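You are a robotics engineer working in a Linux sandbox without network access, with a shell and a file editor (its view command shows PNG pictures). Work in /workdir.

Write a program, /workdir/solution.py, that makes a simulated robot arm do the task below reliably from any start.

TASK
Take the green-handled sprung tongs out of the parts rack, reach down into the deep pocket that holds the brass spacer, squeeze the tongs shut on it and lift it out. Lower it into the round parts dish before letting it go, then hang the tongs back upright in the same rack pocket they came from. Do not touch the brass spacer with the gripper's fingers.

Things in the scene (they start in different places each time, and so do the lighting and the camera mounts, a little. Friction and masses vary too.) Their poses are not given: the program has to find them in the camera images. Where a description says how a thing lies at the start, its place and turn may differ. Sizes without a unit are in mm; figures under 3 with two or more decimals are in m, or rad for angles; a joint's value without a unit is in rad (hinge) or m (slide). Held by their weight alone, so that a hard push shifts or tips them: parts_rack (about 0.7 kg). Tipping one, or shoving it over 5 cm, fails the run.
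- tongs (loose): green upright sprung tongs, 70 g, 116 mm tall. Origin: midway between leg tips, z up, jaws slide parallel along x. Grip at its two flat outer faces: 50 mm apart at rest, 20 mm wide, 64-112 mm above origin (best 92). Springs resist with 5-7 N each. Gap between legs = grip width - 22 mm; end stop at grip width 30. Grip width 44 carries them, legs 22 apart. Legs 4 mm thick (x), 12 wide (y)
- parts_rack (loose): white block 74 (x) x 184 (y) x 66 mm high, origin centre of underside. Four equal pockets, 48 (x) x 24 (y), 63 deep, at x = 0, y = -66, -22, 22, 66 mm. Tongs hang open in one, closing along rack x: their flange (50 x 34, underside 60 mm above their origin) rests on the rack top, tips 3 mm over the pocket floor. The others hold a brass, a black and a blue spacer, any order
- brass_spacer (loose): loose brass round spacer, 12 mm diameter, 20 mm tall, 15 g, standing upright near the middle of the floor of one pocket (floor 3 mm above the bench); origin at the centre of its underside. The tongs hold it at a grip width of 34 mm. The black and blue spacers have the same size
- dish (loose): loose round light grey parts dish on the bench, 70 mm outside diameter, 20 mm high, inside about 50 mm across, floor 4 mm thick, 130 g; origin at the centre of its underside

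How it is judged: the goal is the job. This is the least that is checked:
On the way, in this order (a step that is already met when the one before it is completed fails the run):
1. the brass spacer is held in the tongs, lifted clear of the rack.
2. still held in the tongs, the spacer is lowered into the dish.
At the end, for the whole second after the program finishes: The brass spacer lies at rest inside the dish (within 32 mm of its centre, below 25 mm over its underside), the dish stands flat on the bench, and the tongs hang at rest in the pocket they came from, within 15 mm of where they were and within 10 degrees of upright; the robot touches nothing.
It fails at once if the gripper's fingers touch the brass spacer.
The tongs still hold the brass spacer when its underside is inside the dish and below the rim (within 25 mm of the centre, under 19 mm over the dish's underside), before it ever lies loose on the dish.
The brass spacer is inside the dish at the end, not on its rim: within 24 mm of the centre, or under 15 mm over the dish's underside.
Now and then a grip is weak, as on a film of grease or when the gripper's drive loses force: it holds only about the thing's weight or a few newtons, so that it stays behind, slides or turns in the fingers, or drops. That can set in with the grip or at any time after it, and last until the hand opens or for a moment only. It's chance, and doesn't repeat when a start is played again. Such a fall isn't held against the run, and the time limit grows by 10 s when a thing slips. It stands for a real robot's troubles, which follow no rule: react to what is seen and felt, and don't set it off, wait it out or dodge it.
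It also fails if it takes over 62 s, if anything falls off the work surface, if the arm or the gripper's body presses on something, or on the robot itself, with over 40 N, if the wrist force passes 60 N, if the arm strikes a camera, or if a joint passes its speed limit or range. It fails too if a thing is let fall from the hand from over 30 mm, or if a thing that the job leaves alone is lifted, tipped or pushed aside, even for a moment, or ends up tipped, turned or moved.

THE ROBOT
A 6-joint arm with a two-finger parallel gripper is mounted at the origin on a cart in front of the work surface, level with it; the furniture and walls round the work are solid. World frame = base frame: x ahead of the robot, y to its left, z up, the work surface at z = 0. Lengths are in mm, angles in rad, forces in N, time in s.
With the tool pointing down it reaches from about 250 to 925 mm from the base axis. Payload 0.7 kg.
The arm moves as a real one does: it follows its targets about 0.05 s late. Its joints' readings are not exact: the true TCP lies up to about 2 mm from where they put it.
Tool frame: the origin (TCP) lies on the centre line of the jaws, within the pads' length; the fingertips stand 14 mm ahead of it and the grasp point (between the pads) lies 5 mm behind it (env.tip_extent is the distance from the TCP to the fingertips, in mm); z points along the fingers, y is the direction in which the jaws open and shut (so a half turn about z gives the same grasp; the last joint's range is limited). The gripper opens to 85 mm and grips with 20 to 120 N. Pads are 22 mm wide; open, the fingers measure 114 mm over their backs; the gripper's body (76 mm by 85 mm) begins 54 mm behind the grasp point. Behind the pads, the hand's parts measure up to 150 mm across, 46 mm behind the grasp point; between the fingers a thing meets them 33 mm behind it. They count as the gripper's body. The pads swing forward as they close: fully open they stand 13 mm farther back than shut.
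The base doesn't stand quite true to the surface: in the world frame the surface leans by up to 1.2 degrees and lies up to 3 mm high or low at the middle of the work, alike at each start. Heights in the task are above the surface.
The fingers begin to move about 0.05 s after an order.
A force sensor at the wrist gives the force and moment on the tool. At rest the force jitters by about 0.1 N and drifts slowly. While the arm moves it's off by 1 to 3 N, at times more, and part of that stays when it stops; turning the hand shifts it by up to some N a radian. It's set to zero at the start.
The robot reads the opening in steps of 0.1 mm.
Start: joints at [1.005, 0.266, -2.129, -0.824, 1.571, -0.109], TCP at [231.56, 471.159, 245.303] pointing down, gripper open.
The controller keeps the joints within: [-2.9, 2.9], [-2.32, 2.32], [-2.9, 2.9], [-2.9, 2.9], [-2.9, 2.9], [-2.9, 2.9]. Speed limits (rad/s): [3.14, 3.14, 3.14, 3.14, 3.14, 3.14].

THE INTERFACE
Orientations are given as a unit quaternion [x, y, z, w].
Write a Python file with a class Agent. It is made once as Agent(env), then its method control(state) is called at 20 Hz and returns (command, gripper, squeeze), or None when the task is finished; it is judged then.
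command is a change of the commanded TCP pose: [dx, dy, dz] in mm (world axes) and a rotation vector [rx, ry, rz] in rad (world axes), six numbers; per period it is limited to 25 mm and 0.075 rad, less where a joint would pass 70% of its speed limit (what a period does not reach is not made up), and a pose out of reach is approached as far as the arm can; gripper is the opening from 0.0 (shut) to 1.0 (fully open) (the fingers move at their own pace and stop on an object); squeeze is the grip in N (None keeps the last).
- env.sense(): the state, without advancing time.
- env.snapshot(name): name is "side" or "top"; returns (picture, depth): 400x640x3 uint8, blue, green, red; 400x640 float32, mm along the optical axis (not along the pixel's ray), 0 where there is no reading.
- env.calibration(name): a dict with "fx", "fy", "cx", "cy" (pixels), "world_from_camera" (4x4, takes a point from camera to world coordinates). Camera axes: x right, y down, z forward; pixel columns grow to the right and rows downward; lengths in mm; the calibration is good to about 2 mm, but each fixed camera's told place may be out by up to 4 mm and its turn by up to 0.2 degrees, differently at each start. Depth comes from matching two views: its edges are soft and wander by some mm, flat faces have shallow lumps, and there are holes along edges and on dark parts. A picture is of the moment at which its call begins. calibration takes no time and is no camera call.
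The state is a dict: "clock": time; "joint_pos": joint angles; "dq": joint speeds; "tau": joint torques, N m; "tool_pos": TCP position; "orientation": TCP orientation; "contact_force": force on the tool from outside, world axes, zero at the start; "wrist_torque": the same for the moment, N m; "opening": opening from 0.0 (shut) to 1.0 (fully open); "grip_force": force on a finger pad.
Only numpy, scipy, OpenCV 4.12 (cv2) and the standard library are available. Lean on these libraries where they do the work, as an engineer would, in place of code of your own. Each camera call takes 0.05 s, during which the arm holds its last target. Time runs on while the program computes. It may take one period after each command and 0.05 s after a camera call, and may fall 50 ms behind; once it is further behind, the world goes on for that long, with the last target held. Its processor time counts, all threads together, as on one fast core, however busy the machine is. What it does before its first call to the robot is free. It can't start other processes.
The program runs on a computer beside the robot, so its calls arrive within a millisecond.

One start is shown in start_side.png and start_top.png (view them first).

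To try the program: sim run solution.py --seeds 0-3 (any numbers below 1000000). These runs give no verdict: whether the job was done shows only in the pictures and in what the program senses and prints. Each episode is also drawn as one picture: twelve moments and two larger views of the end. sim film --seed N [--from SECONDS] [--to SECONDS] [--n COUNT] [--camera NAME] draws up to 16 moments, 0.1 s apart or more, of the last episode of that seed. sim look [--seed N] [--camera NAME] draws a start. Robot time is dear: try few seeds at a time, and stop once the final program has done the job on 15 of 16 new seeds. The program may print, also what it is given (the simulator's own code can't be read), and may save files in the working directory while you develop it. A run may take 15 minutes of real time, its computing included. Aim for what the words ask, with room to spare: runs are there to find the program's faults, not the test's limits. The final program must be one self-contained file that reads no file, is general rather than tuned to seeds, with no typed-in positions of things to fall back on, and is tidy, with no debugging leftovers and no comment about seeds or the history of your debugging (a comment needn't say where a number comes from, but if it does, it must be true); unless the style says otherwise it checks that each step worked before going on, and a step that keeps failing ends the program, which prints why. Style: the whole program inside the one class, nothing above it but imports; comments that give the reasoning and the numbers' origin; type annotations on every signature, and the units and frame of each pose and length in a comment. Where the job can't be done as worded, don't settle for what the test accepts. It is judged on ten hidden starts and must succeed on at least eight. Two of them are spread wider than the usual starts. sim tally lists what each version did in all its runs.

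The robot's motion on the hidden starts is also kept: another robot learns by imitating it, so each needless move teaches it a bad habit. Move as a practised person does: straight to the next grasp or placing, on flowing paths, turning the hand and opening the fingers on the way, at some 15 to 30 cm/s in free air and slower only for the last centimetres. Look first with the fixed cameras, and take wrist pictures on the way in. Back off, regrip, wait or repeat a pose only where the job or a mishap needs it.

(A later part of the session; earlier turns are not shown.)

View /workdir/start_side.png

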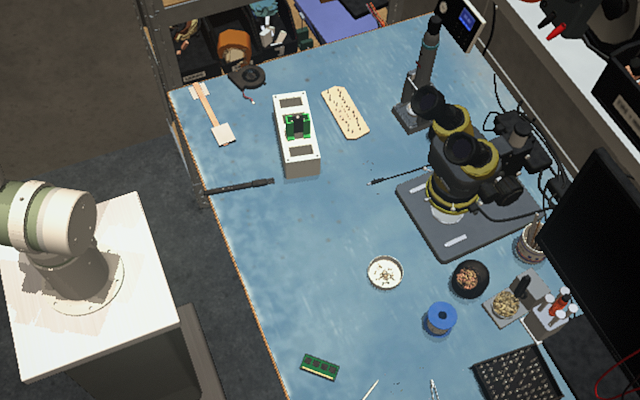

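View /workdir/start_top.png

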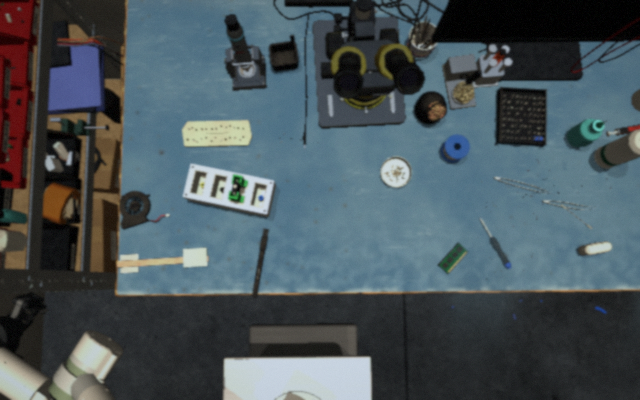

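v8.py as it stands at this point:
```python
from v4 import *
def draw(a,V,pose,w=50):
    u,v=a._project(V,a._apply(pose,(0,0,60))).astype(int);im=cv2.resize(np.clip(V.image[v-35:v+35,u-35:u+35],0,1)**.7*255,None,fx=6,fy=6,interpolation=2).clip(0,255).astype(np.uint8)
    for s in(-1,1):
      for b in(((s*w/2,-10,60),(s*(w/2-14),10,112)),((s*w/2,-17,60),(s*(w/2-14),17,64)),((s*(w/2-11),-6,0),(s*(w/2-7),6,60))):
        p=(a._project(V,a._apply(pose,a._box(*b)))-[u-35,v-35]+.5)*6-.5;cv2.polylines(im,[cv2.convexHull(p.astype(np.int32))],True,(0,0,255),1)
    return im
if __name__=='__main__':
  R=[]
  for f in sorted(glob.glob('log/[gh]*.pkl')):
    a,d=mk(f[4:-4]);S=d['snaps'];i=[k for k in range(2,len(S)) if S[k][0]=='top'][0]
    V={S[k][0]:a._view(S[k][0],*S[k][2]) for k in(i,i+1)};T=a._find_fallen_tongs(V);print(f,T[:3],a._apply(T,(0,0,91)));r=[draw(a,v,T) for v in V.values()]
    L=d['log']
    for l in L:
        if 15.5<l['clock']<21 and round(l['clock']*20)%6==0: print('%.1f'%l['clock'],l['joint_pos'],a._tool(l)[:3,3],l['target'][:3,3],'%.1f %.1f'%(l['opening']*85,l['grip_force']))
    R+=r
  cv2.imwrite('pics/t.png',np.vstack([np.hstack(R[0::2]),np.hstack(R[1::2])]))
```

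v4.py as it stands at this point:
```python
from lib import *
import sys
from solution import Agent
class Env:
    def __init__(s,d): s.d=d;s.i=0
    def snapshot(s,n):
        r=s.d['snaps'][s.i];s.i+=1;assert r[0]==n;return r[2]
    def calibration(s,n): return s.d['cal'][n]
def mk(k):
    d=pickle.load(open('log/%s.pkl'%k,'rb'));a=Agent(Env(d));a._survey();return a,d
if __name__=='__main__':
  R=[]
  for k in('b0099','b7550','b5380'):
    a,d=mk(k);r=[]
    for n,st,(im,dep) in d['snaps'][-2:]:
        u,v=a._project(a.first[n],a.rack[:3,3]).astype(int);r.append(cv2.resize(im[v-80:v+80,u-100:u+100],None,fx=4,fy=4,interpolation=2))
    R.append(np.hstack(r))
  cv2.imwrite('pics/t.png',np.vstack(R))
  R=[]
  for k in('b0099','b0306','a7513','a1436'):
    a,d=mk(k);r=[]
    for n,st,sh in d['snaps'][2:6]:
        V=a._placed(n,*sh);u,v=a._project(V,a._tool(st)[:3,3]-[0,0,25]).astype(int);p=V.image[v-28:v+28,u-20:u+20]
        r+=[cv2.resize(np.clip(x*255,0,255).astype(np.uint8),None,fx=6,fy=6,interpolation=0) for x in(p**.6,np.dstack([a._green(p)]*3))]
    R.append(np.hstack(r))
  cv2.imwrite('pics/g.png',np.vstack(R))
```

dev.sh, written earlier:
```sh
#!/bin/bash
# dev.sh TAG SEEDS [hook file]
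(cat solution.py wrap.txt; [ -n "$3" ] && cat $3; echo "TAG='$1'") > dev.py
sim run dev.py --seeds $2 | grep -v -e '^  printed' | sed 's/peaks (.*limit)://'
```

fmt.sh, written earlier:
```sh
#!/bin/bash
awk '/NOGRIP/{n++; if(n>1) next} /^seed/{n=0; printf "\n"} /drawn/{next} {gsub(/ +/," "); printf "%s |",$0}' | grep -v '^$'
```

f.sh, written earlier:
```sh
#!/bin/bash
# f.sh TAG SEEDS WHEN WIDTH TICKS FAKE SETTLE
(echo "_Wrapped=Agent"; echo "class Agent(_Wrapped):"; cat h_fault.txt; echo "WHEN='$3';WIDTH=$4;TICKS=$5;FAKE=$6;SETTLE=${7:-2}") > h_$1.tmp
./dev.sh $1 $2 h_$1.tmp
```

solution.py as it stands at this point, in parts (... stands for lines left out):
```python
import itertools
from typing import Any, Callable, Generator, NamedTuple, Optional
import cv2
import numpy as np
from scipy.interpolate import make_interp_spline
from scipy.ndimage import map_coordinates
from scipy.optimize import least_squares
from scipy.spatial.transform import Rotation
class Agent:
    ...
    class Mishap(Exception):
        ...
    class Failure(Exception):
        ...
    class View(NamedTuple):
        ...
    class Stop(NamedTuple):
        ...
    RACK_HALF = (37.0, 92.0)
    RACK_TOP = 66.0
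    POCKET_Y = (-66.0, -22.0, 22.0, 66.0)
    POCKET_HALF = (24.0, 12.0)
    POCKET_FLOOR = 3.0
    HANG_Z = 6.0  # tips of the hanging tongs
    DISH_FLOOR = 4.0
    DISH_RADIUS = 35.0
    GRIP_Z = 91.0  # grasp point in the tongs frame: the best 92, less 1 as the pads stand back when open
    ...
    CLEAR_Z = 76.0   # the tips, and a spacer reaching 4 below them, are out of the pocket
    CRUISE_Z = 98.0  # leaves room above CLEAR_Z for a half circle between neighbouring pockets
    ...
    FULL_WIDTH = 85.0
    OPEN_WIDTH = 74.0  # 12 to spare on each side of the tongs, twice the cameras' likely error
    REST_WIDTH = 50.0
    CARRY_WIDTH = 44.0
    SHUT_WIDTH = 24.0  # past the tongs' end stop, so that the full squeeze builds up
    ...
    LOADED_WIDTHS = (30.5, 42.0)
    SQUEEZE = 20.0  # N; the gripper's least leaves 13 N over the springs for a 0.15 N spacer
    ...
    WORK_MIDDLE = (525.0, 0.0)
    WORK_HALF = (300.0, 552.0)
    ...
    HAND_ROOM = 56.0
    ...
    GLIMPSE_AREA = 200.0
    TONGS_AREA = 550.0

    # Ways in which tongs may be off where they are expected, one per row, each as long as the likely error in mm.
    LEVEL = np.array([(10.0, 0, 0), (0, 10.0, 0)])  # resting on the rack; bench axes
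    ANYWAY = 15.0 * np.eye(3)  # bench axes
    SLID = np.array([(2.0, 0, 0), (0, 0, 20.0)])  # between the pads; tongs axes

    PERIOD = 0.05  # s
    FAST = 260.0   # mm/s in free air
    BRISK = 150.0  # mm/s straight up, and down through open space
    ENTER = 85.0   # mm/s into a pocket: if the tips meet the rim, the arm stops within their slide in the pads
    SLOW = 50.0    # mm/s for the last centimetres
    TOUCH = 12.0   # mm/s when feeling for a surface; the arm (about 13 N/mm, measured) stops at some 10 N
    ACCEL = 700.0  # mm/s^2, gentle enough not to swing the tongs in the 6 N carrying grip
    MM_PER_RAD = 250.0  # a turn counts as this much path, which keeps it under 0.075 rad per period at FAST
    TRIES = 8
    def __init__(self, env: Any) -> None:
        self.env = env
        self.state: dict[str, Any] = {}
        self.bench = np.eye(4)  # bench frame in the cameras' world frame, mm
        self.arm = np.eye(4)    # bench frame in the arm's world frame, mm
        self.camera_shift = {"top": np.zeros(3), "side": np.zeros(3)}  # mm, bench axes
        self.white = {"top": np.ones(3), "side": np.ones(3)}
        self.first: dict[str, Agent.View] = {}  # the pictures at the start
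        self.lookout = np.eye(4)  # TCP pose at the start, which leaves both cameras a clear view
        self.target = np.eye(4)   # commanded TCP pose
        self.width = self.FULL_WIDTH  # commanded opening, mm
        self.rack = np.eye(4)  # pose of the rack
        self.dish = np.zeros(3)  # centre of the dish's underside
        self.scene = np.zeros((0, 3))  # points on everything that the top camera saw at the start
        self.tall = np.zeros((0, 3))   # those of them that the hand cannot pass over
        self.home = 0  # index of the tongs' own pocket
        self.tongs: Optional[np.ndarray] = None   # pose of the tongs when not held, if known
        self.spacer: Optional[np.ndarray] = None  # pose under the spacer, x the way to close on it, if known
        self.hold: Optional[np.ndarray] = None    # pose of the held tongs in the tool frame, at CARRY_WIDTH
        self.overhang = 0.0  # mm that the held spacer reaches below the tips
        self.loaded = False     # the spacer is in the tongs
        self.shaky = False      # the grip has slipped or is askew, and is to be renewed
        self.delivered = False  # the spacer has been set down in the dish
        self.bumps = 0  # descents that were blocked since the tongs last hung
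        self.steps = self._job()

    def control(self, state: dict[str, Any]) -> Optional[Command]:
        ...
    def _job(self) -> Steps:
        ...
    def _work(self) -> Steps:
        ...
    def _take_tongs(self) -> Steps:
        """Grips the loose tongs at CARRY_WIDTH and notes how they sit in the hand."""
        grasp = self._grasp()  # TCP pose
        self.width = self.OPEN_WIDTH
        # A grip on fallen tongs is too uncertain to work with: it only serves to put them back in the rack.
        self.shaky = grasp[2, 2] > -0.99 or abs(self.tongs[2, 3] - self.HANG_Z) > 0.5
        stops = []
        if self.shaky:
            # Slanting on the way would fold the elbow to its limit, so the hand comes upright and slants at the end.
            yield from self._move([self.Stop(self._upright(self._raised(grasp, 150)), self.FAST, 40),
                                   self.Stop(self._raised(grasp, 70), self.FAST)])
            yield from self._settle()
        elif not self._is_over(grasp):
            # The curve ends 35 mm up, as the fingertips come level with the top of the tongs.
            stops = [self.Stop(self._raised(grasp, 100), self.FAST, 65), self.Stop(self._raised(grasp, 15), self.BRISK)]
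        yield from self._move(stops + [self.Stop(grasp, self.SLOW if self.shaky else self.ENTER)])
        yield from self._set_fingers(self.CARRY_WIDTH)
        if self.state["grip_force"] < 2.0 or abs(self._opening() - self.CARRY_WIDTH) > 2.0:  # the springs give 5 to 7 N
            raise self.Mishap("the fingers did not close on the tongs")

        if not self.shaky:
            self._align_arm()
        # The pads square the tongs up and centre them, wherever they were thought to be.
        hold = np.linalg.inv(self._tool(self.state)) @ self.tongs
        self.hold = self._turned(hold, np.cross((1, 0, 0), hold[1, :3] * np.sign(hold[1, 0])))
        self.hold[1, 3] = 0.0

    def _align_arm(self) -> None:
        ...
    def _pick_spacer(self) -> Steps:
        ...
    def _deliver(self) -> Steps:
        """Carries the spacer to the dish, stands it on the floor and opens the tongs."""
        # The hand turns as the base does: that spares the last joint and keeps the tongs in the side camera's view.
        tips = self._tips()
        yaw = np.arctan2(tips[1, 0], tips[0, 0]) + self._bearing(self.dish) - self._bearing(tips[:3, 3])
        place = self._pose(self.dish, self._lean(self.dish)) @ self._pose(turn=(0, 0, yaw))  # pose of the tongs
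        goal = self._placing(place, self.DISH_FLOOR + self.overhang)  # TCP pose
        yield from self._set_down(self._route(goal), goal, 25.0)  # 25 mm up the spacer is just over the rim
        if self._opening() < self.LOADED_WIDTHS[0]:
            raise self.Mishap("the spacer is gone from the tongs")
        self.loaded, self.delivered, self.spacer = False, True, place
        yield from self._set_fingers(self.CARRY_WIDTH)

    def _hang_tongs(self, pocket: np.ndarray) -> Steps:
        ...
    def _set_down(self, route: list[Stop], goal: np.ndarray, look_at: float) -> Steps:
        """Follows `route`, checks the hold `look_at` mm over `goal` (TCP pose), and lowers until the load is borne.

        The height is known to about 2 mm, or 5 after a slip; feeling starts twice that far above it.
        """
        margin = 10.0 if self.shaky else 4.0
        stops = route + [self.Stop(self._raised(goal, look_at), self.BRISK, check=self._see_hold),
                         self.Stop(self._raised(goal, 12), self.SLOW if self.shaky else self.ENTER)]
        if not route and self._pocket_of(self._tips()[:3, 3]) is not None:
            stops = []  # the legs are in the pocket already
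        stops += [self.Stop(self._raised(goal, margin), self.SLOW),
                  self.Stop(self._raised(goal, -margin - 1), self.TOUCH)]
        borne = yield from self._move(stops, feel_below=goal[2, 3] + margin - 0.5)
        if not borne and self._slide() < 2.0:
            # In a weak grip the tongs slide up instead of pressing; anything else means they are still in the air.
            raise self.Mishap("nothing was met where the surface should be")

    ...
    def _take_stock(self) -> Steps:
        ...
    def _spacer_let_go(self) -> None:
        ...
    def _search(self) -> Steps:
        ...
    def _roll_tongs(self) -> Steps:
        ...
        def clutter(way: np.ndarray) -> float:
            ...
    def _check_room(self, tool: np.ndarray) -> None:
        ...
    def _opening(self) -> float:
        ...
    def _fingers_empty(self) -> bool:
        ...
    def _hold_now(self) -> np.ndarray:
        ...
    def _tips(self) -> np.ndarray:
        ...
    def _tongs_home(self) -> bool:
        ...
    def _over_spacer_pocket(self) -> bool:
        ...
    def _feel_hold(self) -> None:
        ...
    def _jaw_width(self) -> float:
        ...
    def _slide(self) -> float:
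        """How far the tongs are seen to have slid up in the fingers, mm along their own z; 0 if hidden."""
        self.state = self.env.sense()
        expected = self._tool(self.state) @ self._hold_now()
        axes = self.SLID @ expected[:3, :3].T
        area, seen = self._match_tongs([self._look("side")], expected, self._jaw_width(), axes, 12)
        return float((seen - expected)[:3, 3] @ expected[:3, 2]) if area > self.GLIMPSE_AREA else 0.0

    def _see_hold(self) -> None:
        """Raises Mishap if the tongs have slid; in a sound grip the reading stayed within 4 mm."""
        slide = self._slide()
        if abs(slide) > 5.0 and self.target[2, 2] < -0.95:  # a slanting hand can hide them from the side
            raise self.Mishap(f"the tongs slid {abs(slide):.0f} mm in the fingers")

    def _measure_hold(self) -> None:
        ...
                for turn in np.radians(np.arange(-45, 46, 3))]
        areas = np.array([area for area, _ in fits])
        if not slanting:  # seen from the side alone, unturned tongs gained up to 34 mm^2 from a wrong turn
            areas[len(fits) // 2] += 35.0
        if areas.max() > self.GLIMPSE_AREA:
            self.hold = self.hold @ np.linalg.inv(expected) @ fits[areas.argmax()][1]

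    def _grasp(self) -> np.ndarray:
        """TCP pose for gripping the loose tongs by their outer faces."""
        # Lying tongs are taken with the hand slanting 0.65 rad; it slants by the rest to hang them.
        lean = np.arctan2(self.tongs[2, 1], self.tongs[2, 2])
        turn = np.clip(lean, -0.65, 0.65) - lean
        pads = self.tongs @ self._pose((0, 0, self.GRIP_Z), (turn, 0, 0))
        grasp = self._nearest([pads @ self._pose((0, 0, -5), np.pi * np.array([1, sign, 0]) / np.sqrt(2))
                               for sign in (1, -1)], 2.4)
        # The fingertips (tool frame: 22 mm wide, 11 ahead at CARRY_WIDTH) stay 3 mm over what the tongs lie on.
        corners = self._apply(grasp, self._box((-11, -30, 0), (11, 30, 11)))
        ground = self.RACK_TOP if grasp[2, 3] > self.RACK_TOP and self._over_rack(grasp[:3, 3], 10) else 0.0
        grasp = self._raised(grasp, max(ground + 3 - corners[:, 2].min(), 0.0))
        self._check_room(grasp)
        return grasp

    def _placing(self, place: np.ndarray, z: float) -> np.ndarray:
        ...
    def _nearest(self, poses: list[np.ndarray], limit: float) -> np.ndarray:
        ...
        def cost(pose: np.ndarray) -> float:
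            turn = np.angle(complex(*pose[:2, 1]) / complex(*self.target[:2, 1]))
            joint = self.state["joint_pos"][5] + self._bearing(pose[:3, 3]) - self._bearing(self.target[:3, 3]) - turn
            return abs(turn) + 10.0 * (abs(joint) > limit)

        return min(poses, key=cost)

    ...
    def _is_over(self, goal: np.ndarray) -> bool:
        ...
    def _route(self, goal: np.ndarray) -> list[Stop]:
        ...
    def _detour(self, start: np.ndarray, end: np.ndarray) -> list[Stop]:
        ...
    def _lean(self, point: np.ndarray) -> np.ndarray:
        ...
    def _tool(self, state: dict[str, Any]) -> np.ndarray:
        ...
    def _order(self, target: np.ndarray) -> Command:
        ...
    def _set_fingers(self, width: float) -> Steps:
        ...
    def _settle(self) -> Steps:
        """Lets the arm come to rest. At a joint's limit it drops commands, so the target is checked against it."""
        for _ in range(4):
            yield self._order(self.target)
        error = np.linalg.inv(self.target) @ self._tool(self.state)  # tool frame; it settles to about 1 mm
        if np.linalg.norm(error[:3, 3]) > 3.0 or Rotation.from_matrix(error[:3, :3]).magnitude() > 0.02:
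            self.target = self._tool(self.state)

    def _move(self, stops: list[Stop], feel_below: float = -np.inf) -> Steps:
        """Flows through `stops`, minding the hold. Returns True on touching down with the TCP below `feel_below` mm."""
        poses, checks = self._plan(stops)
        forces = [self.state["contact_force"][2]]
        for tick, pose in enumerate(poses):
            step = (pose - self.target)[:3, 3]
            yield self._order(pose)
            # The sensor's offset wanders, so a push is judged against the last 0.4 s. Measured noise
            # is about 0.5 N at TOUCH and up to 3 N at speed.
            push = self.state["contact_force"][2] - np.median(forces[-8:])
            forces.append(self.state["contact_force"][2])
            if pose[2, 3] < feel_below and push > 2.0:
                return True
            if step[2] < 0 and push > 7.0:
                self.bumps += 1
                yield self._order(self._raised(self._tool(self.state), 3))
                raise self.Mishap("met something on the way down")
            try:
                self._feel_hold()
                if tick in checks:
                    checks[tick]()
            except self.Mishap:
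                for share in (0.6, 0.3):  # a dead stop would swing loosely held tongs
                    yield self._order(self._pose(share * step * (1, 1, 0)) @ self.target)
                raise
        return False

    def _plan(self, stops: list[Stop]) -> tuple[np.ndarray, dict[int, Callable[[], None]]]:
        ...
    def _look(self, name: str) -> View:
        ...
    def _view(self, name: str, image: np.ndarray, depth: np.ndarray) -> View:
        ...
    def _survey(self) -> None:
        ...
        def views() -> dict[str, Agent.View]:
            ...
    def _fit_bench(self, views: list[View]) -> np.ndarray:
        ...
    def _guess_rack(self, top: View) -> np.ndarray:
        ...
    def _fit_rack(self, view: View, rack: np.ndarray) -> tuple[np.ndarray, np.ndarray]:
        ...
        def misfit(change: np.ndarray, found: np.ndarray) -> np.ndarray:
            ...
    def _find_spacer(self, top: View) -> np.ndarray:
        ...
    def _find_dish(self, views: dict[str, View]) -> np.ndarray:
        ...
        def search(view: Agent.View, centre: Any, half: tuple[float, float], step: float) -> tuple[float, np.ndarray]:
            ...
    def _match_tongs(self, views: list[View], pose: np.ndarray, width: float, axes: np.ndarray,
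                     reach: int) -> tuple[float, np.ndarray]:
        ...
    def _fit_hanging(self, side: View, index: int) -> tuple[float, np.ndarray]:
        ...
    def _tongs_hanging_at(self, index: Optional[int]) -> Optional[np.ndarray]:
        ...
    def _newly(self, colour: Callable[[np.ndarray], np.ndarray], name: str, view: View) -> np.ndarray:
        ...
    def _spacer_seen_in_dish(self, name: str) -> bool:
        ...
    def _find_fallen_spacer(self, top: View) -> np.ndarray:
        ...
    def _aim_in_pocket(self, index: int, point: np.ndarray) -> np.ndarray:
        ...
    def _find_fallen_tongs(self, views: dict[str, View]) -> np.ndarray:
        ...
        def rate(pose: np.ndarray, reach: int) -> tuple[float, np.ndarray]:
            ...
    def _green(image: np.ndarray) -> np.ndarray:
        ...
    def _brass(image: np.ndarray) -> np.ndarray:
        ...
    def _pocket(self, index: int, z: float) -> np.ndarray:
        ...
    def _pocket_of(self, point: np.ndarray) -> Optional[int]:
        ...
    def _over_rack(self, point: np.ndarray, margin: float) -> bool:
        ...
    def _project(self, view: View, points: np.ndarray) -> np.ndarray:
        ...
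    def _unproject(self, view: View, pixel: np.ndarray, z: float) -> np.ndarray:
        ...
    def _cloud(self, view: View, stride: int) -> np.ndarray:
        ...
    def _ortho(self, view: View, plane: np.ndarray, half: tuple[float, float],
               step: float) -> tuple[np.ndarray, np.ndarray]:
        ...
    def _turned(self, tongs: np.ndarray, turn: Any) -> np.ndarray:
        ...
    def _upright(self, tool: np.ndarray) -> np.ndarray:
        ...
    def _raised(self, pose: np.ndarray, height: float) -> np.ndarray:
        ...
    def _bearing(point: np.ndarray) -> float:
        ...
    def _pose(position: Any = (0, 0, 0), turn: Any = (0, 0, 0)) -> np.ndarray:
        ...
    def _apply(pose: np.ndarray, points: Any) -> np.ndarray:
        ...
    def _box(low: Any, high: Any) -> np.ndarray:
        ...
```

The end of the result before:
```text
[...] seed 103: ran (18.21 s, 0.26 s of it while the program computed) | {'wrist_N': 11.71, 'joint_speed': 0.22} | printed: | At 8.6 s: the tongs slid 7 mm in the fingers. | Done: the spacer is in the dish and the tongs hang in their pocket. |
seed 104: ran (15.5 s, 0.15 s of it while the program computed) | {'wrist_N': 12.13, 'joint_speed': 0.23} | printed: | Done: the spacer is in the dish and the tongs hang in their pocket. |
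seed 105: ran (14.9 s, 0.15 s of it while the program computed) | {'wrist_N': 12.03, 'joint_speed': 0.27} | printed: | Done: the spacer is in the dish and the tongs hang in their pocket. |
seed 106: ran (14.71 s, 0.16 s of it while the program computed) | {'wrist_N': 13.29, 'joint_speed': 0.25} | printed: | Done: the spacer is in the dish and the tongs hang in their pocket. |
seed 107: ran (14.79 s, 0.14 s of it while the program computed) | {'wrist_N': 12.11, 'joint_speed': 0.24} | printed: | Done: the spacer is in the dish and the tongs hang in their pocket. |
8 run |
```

```bash
cd /workdir; echo "TMAX=17" > x.txt; ./dev.sh r 100 x.txt | ./fmt.sh; echo "TMAX=10" > x.txt; ./dev.sh r 102-103 x.txt | ./fmt.sh; cat > v11.py <<'E'
from v8 import *
R=[]
for f in sorted(glob.glob('log/[rc]*.pkl')):
    a,d=mk(f[4:-4]);L=d['log'];S=d['snaps'];r=[]
    st=S[2][1];tool=a._tool(st);_,seen=a._match_tongs([a._view('side',*S[2][2])],a.tongs,44,a.LEVEL,6)
    sh=tool[:3,1]*((seen-tool)[:3,3]@tool[:3,1]);a.arm=a.arm@np.linalg.inv(a._pose(sh));H=[l['hold'] for l in L if l['hold'] is not None][0]
    print(f,'camshift',a.camera_shift['top'],'armshift',sh,'yaw %.2f'%np.arctan2(a.rack[1,0],a.rack[0,0]),a.dish)
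    for n,st,im in S[3:-2]:
        if n!='side' or st['grip_force']<1: continue
        a.state=st;a.hold=H;V=a._view(n,*im);e=a._tool(st)@a._hold_now();I=np.linalg.inv(e)
        print('  %.1f'%st['clock'],*[(I@a._match_tongs([V],e,a._jaw_width(),ax@e[:3,:3].T,12)[1])[:3,3].round(1) for ax in(a.SLID,a.LEVEL)],round(a._match_tongs([V],e,a._jaw_width(),a.LEVEL,12)[0]))
        r.append(draw(a,V,e,a._jaw_width()))
    R.append(np.hstack(r[1:4]))
cv2.imwrite('pics/t.png',np.vstack(R[2:]))
E
python3 v11.py
```

View /workdir/pics/t.png

```text
seed 100: ran (18.51 s, 0.31 s of it while the program computed) | {'wrist_N': 9.81, 'joint_speed': 0.25} | At 8.8 s: the tongs slid 7 mm in the fingers. | At 15.6 s: met something on the way down. | At 16.7 s: met something on the way down. | log r3761 |
1 run |
seed 102: ran (11.43 s, 0.13 s of it while the program computed) | {'wrist_N': 10.16, 'joint_speed': 0.22} | At 8.8 s: the tongs slid 10 mm in the fingers. | log r0626 |
seed 103: ran (11.45 s, 0.15 s of it while the program computed) | {'wrist_N': 11.68, 'joint_speed': 0.22} | At 8.6 s: the tongs slid 7 mm in the fingers. | log r1740 |
2 run |
log/c1389.pkl camshift [1.15 0.38 0.  ] armshift [-0.32 -0.08 -0.  ] yaw 0.25 [ 562. -310.    0.]
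  3.7 [ 0.7 -0.  -0.6] [ 0.5 -0.5  0. ] 989
  6.3 [0. 0. 0.] [0. 0. 0.] 818
  8.7 [2.1 0.  1.5] [2.5 0.7 0. ] 735
  12.7 [ 0.6 -0.  -1.5] [-0.  -1.2  0. ] 1014
log/c4102.pkl camshift [-4.84 -3.76  0.  ] armshift [-2.25  0.74 -0.01] yaw -0.32 [ 483.5 -279.     0. ]
  3.8 [ 1.2  0.  -1.2] [ 1.3 -1.   0. ] 1473
  6.2 [ 0.6  0.  -0.1] [ 0.7 -0.1  0. ] 1263
  8.8 [-1.4  0.   0.6] [-1.7  0.2  0. ] 787
  12.3 [ 0.6  0.  -1.1] [ 0.6 -0.9  0. ] 1470
log/r0626.pkl camshift [-3.37 -6.67  0.  ] armshift [ 1.01 -0.32  0.01] yaw -0.31 [ 414. -243.    0.]
  3.7 [0.7 0.  1. ] [0.8 0.8 0. ] 1316
  6.1 [0.7 0.  1. ] [0.8 0.8 0. ] 1174
  8.6 [3.6 0.  9.9] [0.9 3.5 0. ] 414
  9.0 [ 2.8  0.  10.3] [ 0.   3.6 -0. ] 401
  9.2 [ 2.9 -0.   8.9] [0.4 3.1 0. ] 409
log/r1740.pkl camshift [-2.79  0.19  0.  ] armshift [-3.56  0.75 -0.02] yaw -0.21 [ 461.5 -241.5    0. ]
  4.4 [ 0.6  0.  -1.4] [ 0.4 -0.9  0. ] 1328
  6.8 [-0.   0.  -1.1] [-0.2 -0.8  0. ] 1267
  8.4 [-3.2  0.  -7.1] [-3.1 -3.3  0. ] 1008
  8.8 [-3.2  0.  -7.2] [-3.1 -3.3 -0. ] 1012
  9.1 [-3.2 -0.  -7.2] [-3.1 -3.3  0. ] 1008
log/r3761.pkl camshift [-1.03  1.    0.  ] armshift [-3.01 -0.02 -0.02] yaw 0.01 [ 508. -285.    0.]
  3.5 [ 0.6 -0.  -1.3] [ 0.2 -1.2  0. ] 1333
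  6.1 [-0.  0. -1.] [-0.4 -0.8  0. ] 1105
  8.7 [ 2.3 -0.   7.4] [2.  3.5 0. ] 851
  9.0 [2.3 0.  7.4] [ 2.   3.5 -0. ] 825
  9.8 [ 2.3 -0.   4.4] [ 2.1  3.4 -0. ] 1228
  14.9 [ 1.2  0.  -1.3] [ 0.7 -1.9  0. ] 1555
  15.1 [ 1.2 -0.  -1.3] [ 0.7 -1.9  0. ] 1517
  15.8 [ 1.3  0.  -0.6] [ 1.2 -0.8  0. ] 1498
  16.2 [ 1.2  0.  -1.4] [ 0.7 -1.9  0. ] 1543
  17.0 [0.9 0.  1.3] [1.5 1.8 0. ] 1519
```

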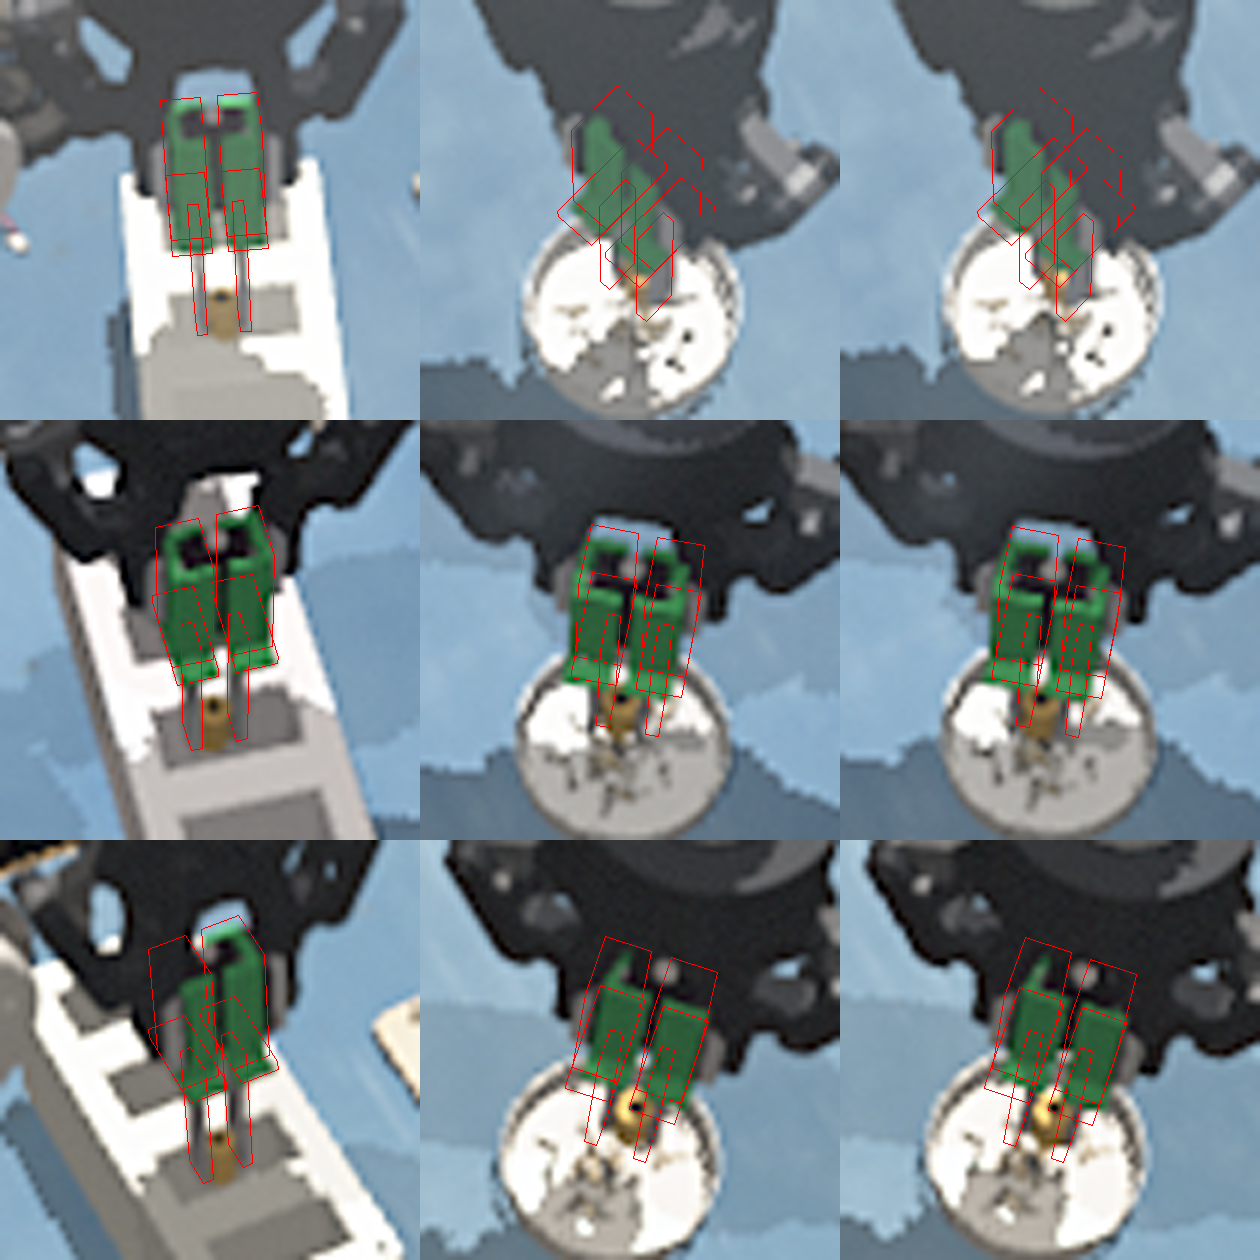

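```bash
cd /workdir; cat > t5.py <<'E'
from v4 import *
R={0:[],1:[]};G=[]
for f in sorted(glob.glob('log/[abcr]*.pkl')):
    a,d=mk(f[4:-4]);L=d['log'];S=d['snaps'];H=[l['hold'] for l in L if l['hold'] is not None][0]
    if f[4] in 'cr':
        tool=a._tool(S[2][1]);_,seen=a._match_tongs([a._view('side',*S[2][2])],a.tongs,44,a.LEVEL,6);a.arm=a.arm@np.linalg.inv(a._pose(tool[:3,1]*((seen-tool)[:3,3]@tool[:3,1])))
    for n,st,sh in S[3:7]:
        if n!='side' or st['grip_force']<1: continue
        a.state=st;a.hold=H;V=a._view(n,*sh);e=a._tool(st)@a._hold_now();A=np.arange(-45,46,3)
        F=[a._match_tongs([V],a._turned(e,(np.radians(t),0,0)),a._jaw_width(),a.SLID@e[:3,:3].T,12) for t in A];s=np.array([x[0] for x in F]);k=int(a._over_rack(e[:3,3],30))
        R[k].append((A[s.argmax()],s.max()-s[15],(F[15][1]-e)[2,3]))
        if k: G.append(s.max()-s[10:21])
for k in R: x=np.array(R[k]);print('rack' if k else 'dish',len(x),x.mean(0),x.std(0),x.min(0),x.max(0))
print(np.median(G,0))
E
python3 t5.py
```

```text
dish 23 [ 3.78 12.67  1.17] [ 5.02 14.59  4.27] [-3.    0.   -7.21] [12.   40.58 10.31]
rack 58 [ 1.86  5.27 -0.63] [1.83 6.41 0.9 ] [-3.    0.   -2.96] [ 6.   21.66  1.17]
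[107.2   84.74  60.41  34.63  15.52   2.58   0.    11.56  34.33  62.36  90.87]
```

```bash
cd /workdir; python3 - <<'E'
s=open('solution.py').read()
def rep(a,b,n=1):
    global s
    assert s.count(a)==n,a
    s=s.replace(a,b)
def cut(a,b,new):
    global s
    i=s.index(a);j=s.index(b,i);s=s[:i]+new+s[j:]
rep("        self.overhang = 0.0","        self.gripped = np.eye(4)                  # the same as it was when the fingers closed\n        self.overhang = 0.0")
rep("        self.hold[1, 3] = 0.0\n","        self.hold[1, 3] = 0.0\n        self.gripped = self.hold\n")
cut("    def _see_hold","    def _grasp",'''    def _at_rack(self) -> bool:
        """Whether the hand is at the rack, the one place where the arm and the cameras have been made to agree."""
        return self._over_rack(self.target[:3, 3], 30)

    def _doubt(self) -> float:
        """Slide, mm, that the side camera may report in a sound grip; measured, 3 at the rack and 10 at the dish."""
        return 5.0 if self._at_rack() else self.SLIDE_DOUBT

    def _see_hold(self) -> None:
        """Raises Mishap if the tongs are seen to have slid."""
        slide = abs(self._slide())
        if slide > self._doubt() and self.target[2, 2] < -0.95:  # a slanting hand can hide them from the side
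            raise self.Mishap(f"the tongs slid {slide:.0f} mm in the fingers")

    def _measure_hold(self) -> None:
        """Measures how the tongs have slid and turned since they were gripped, so that errors do not add up."""
        tool = self._tool(self.state)
        believed = tool @ self._hold_now()  # pose of the tongs
        unslipped = believed @ np.linalg.inv(self.hold) @ self.gripped
        slanting = tool[2, 2] > -0.9  # only then can the top camera see past the hand
        views = [self._look(name) for name in (("side", "top") if slanting else ("side",))]
        axes = self.ANYWAY if slanting else self.SLID @ unslipped[:3, :3].T
        fits = [self._match_tongs(views, self._turned(unslipped, (turn, 0, 0)), self._jaw_width(), axes, 12)
                for turn in np.radians(np.arange(-45, 46, 3))]
        areas = np.array([area for area, _ in fits])
        if areas.max() < self.GLIMPSE_AREA:
            return
        if not slanting:  # from the side alone, a wrong turn gained up to 22 mm^2 at the rack and 41 at the dish
            areas[len(fits) // 2] += 25.0 if self._at_rack() else 60.0
        seen = fits[areas.argmax()][1]
        if self._at_rack() or np.linalg.norm((seen - believed)[:3, 3]) > self._doubt():
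            self.hold = self.hold @ np.linalg.inv(believed) @ seen

''')
rep("\n    PERIOD = 0.05","    # mm of slide that can go unseen away from the rack, where the steep side view triples a 4 mm error of place.\n    SLIDE_DOUBT = 14.0\n\n    PERIOD = 0.05")
rep("self.Stop(self._raised(goal, 12), self.SLOW if self.shaky else self.ENTER)]","self.Stop(self._raised(goal, self.SLIDE_DOUBT), self.SLOW if self.shaky else self.ENTER)]")
rep("self._move(stops, feel_below=goal[2, 3] + margin - 0.5)","self._move(stops, goal[2, 3], margin - 0.5)")
rep('''feel_below: float = -np.inf) -> Steps:
        """Flows through `stops`, minding the hold. Returns True on touching down with the TCP below `feel_below` mm."""
''','''surface: float = -np.inf, margin: float = 0.0) -> Steps:
        """Flows through `stops`, minding the hold. Returns whether it ended by touching down.

        Touchdown is expected with the TCP `surface` mm above the bench, and felt for from `margin` mm higher.
        """
''')
rep("            if pose[2, 3] < feel_below and push > 2.0:\n                return True\n",'''            if pose[2, 3] < surface + margin and push > 2.0:
                return True
            if pose[2, 3] < surface + self.SLIDE_DOUBT and push > 7.0:  # early, as after an unseen slide
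                yield self._order(self._tool(self.state))
                return True
''')
cut("        # The hand turns as the base does","        place =",'''        # The hand keeps its heading, but turns with the base as far as it must to hold the last joint within 2.4 rad.
        tips = self._tips()
        joint = self._last_joint(self.dish)
        yaw = np.arctan2(tips[1, 0], tips[0, 0]) + joint - np.clip(joint, -2.4, 2.4)
''')
rep('''            joint = self.state["joint_pos"][5] + self._bearing(pose[:3, 3]) - self._bearing(self.target[:3, 3]) - turn
            return abs(turn) + 10.0 * (abs(joint) > limit)

        return min(poses, key=cost)
''','''            return abs(turn) + 10.0 * (abs(self._last_joint(pose[:3, 3]) - turn) > limit)

        return min(poses, key=cost)

    def _last_joint(self, point: np.ndarray) -> float:
        """About what the last joint would read, rad, with the hand over `point` and its heading unchanged."""
        return self.state["joint_pos"][5] + self._bearing(point) - self._bearing(self.target[:3, 3])
''')
open('solution.py','w').write(s)
E
awk 'length>120{print FNR": "length}' solution.py
cat > h_slide.txt <<'E'
    did=False
    def _deliver(s):
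        yield from super()._deliver()
    def _set_down(s,route,goal,look):
        # emulate an unseen slide: the true surface lies 10 mm above where the program expects it
        if s.loaded and not s.did: s.did=True; goal=s._raised(goal,-10)
        yield from super()._set_down(route,goal,look)
E
./dev.sh s 100 | ./fmt.sh;  ./dev.sh s 102 h_slide.txt | ./fmt.sh; ./f.sh u 103 'not s.loaded and z>30' 49.9 2 1 2| ./fmt.sh;  ./f.sh v 36 's.delivered and dd>60' 50.2 2 1 2| ./fmt.sh
```

```text
seed 100: ran (16.29 s, 0.14 s of it while the program computed) | {'wrist_N': 9.81, 'joint_speed': 0.25} | Done: the spacer is in the dish and the tongs hang in their pocket. | log s3761 |
1 run |
seed 102: ran (15.16 s, 0.16 s of it while the program computed) | {'wrist_N': 10.24, 'joint_speed': 0.24} | Done: the spacer is in the dish and the tongs hang in their pocket. | log s0626 |
1 run |
seed 103: ran (14.25 s, 0.15 s of it while the program computed) | {'wrist_N': 16.62, 'joint_speed': 0.22} | INJECT 4.05 [503. -59. 32.] | Done: the spacer is in the dish and the tongs hang in their pocket. | log u1740 |
1 run |
seed 36: ran (17.49 s, 0.19 s of it while the program computed) | {'wrist_N': 12.24, 'joint_speed': 0.27} | INJECT 10.74 [ 431. -103. 98.] | At 12.1 s: the tongs slid 13 mm in the fingers. | Done: the spacer is in the dish and the tongs hang in their pocket. | log v5721 |
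1 run |
```

```bash
cd /workdir; sim run solution.py --seeds 200-207 | tee o1.txt | sed 's/peaks (.*limit)://' | ./fmt.sh
```

```text
seed 200: ran (14.57 s, 0.17 s of it while the program computed) | {'wrist_N': 13.04, 'joint_speed': 0.25} | printed: | Done: the spacer is in the dish and the tongs hang in their pocket. |
seed 201: ran (15.51 s, 0.16 s of it while the program computed) | {'wrist_N': 10.32, 'joint_speed': 0.23} | printed: | Done: the spacer is in the dish and the tongs hang in their pocket. |
seed 202: ran (15.02 s, 0.22 s of it while the program computed) | {'wrist_N': 11.69, 'joint_speed': 0.24} | printed: | Done: the spacer is in the dish and the tongs hang in their pocket. |
seed 203: ran (14.47 s, 0.17 s of it while the program computed) | {'wrist_N': 11.57, 'joint_speed': 0.24} | printed: | Done: the spacer is in the dish and the tongs hang in their pocket. |
seed 204: ran (15.07 s, 0.12 s of it while the program computed) | {'wrist_N': 12.46, 'joint_speed': 0.24} | printed: | Done: the spacer is in the dish and the tongs hang in their pocket. |
seed 205: ran (15.05 s, 0.15 s of it while the program computed) | {'wrist_N': 11.87, 'joint_speed': 0.21} | printed: | Done: the spacer is in the dish and the tongs hang in their pocket. |
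seed 206: ran (14.16 s, 0.16 s of it while the program computed) | {'wrist_N': 11.05, 'joint_speed': 0.25} | printed: | Done: the spacer is in the dish and the tongs hang in their pocket. |
seed 207: ran (16.87 s, 0.17 s of it while the program computed) | {'wrist_N': 12.12, 'joint_speed': 0.28} | printed: | Done: the spacer is in the dish and the tongs hang in their pocket. |
8 run |
```

```bash
cd /workdir; sim run solution.py --seeds 208-215 | tee o2.txt | sed 's/peaks (.*limit)://' | ./fmt.sh; python3 - <<'E'
import re,cv2,numpy as np
F=re.findall(r'picture: (\S+)',open('o1.txt').read()+open('o2.txt').read());T=[]
for f in F:
    I=cv2.imread(f);T.append(cv2.resize(I[675+70:675+340,600+190:600+470],None,fx=1.7,fy=1.7,interpolation=2))
cv2.imwrite('pics/ends.png',np.vstack([np.hstack(T[i:i+4]) for i in range(0,16,4)]));print(F[7])
E
sim tally | tail -4
```

View /workdir/pics/ends.png

```text
seed 208: ran (16.31 s, 0.21 s of it while the program computed) | {'wrist_N': 11.57, 'joint_speed': 0.27} | printed: | Done: the spacer is in the dish and the tongs hang in their pocket. |
seed 209: ran (15.15 s, 0.15 s of it while the program computed) | {'wrist_N': 12.34, 'joint_speed': 0.23} | printed: | Done: the spacer is in the dish and the tongs hang in their pocket. |
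seed 210: ran (16.05 s, 0.15 s of it while the program computed) | {'wrist_N': 11.49, 'joint_speed': 0.26} | printed: | Done: the spacer is in the dish and the tongs hang in their pocket. |
seed 211: ran (14.91 s, 0.16 s of it while the program computed) | {'wrist_N': 10.84, 'joint_speed': 0.24} | printed: | Done: the spacer is in the dish and the tongs hang in their pocket. |
seed 212: ran (14.9 s, 0.15 s of it while the program computed) | {'wrist_N': 11.49, 'joint_speed': 0.23} | printed: | Done: the spacer is in the dish and the tongs hang in their pocket. |
seed 213: ran (14.72 s, 0.17 s of it while the program computed) | {'wrist_N': 12.92, 'joint_speed': 0.23} | printed: | Done: the spacer is in the dish and the tongs hang in their pocket. |
seed 214: ran (14.65 s, 0.15 s of it while the program computed) | {'wrist_N': 12.55, 'joint_speed': 0.23} | printed: | Done: the spacer is in the dish and the tongs hang in their pocket. |
seed 215: ran (1.55 s, 0.15 s of it while the program computed) | {'wrist_N': 0.02, 'joint_speed': 0.0} | printed: | Giving up: no tongs are seen in the rack. |
8 run |
version 28, dev.py: 1 runs, on seeds 102; peak wrist force 10 N, highest fall 2 mm, largest shift of a thing to be left alone 2 mm
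version 29, dev.py: 1 runs, on seeds 103; peak wrist force 17 N, highest fall 2 mm, largest shift of a thing to be left alone 2 mm
version 30, dev.py: 1 runs, on seeds 36; peak wrist force 12 N, highest fall 2 mm, largest shift of a thing to be left alone 2 mm
version 31, solution.py as it stands: 16 runs, on seeds 200-215; peak wrist force 13 N, highest fall 2 mm, largest shift of a thing to be left alone 3 mm
Traceback (most recent call last):
  File "<stdin>", line 5, in <module>
ValueError: all the input array dimensions except for the concatenation axis must match exactly, but along dimension 1, the array at index 0 has size 1904 and the array at index 3 has size 1428
```

```text
The path /workdir/pics/ends.png does not exist. Please provide a valid path.
```

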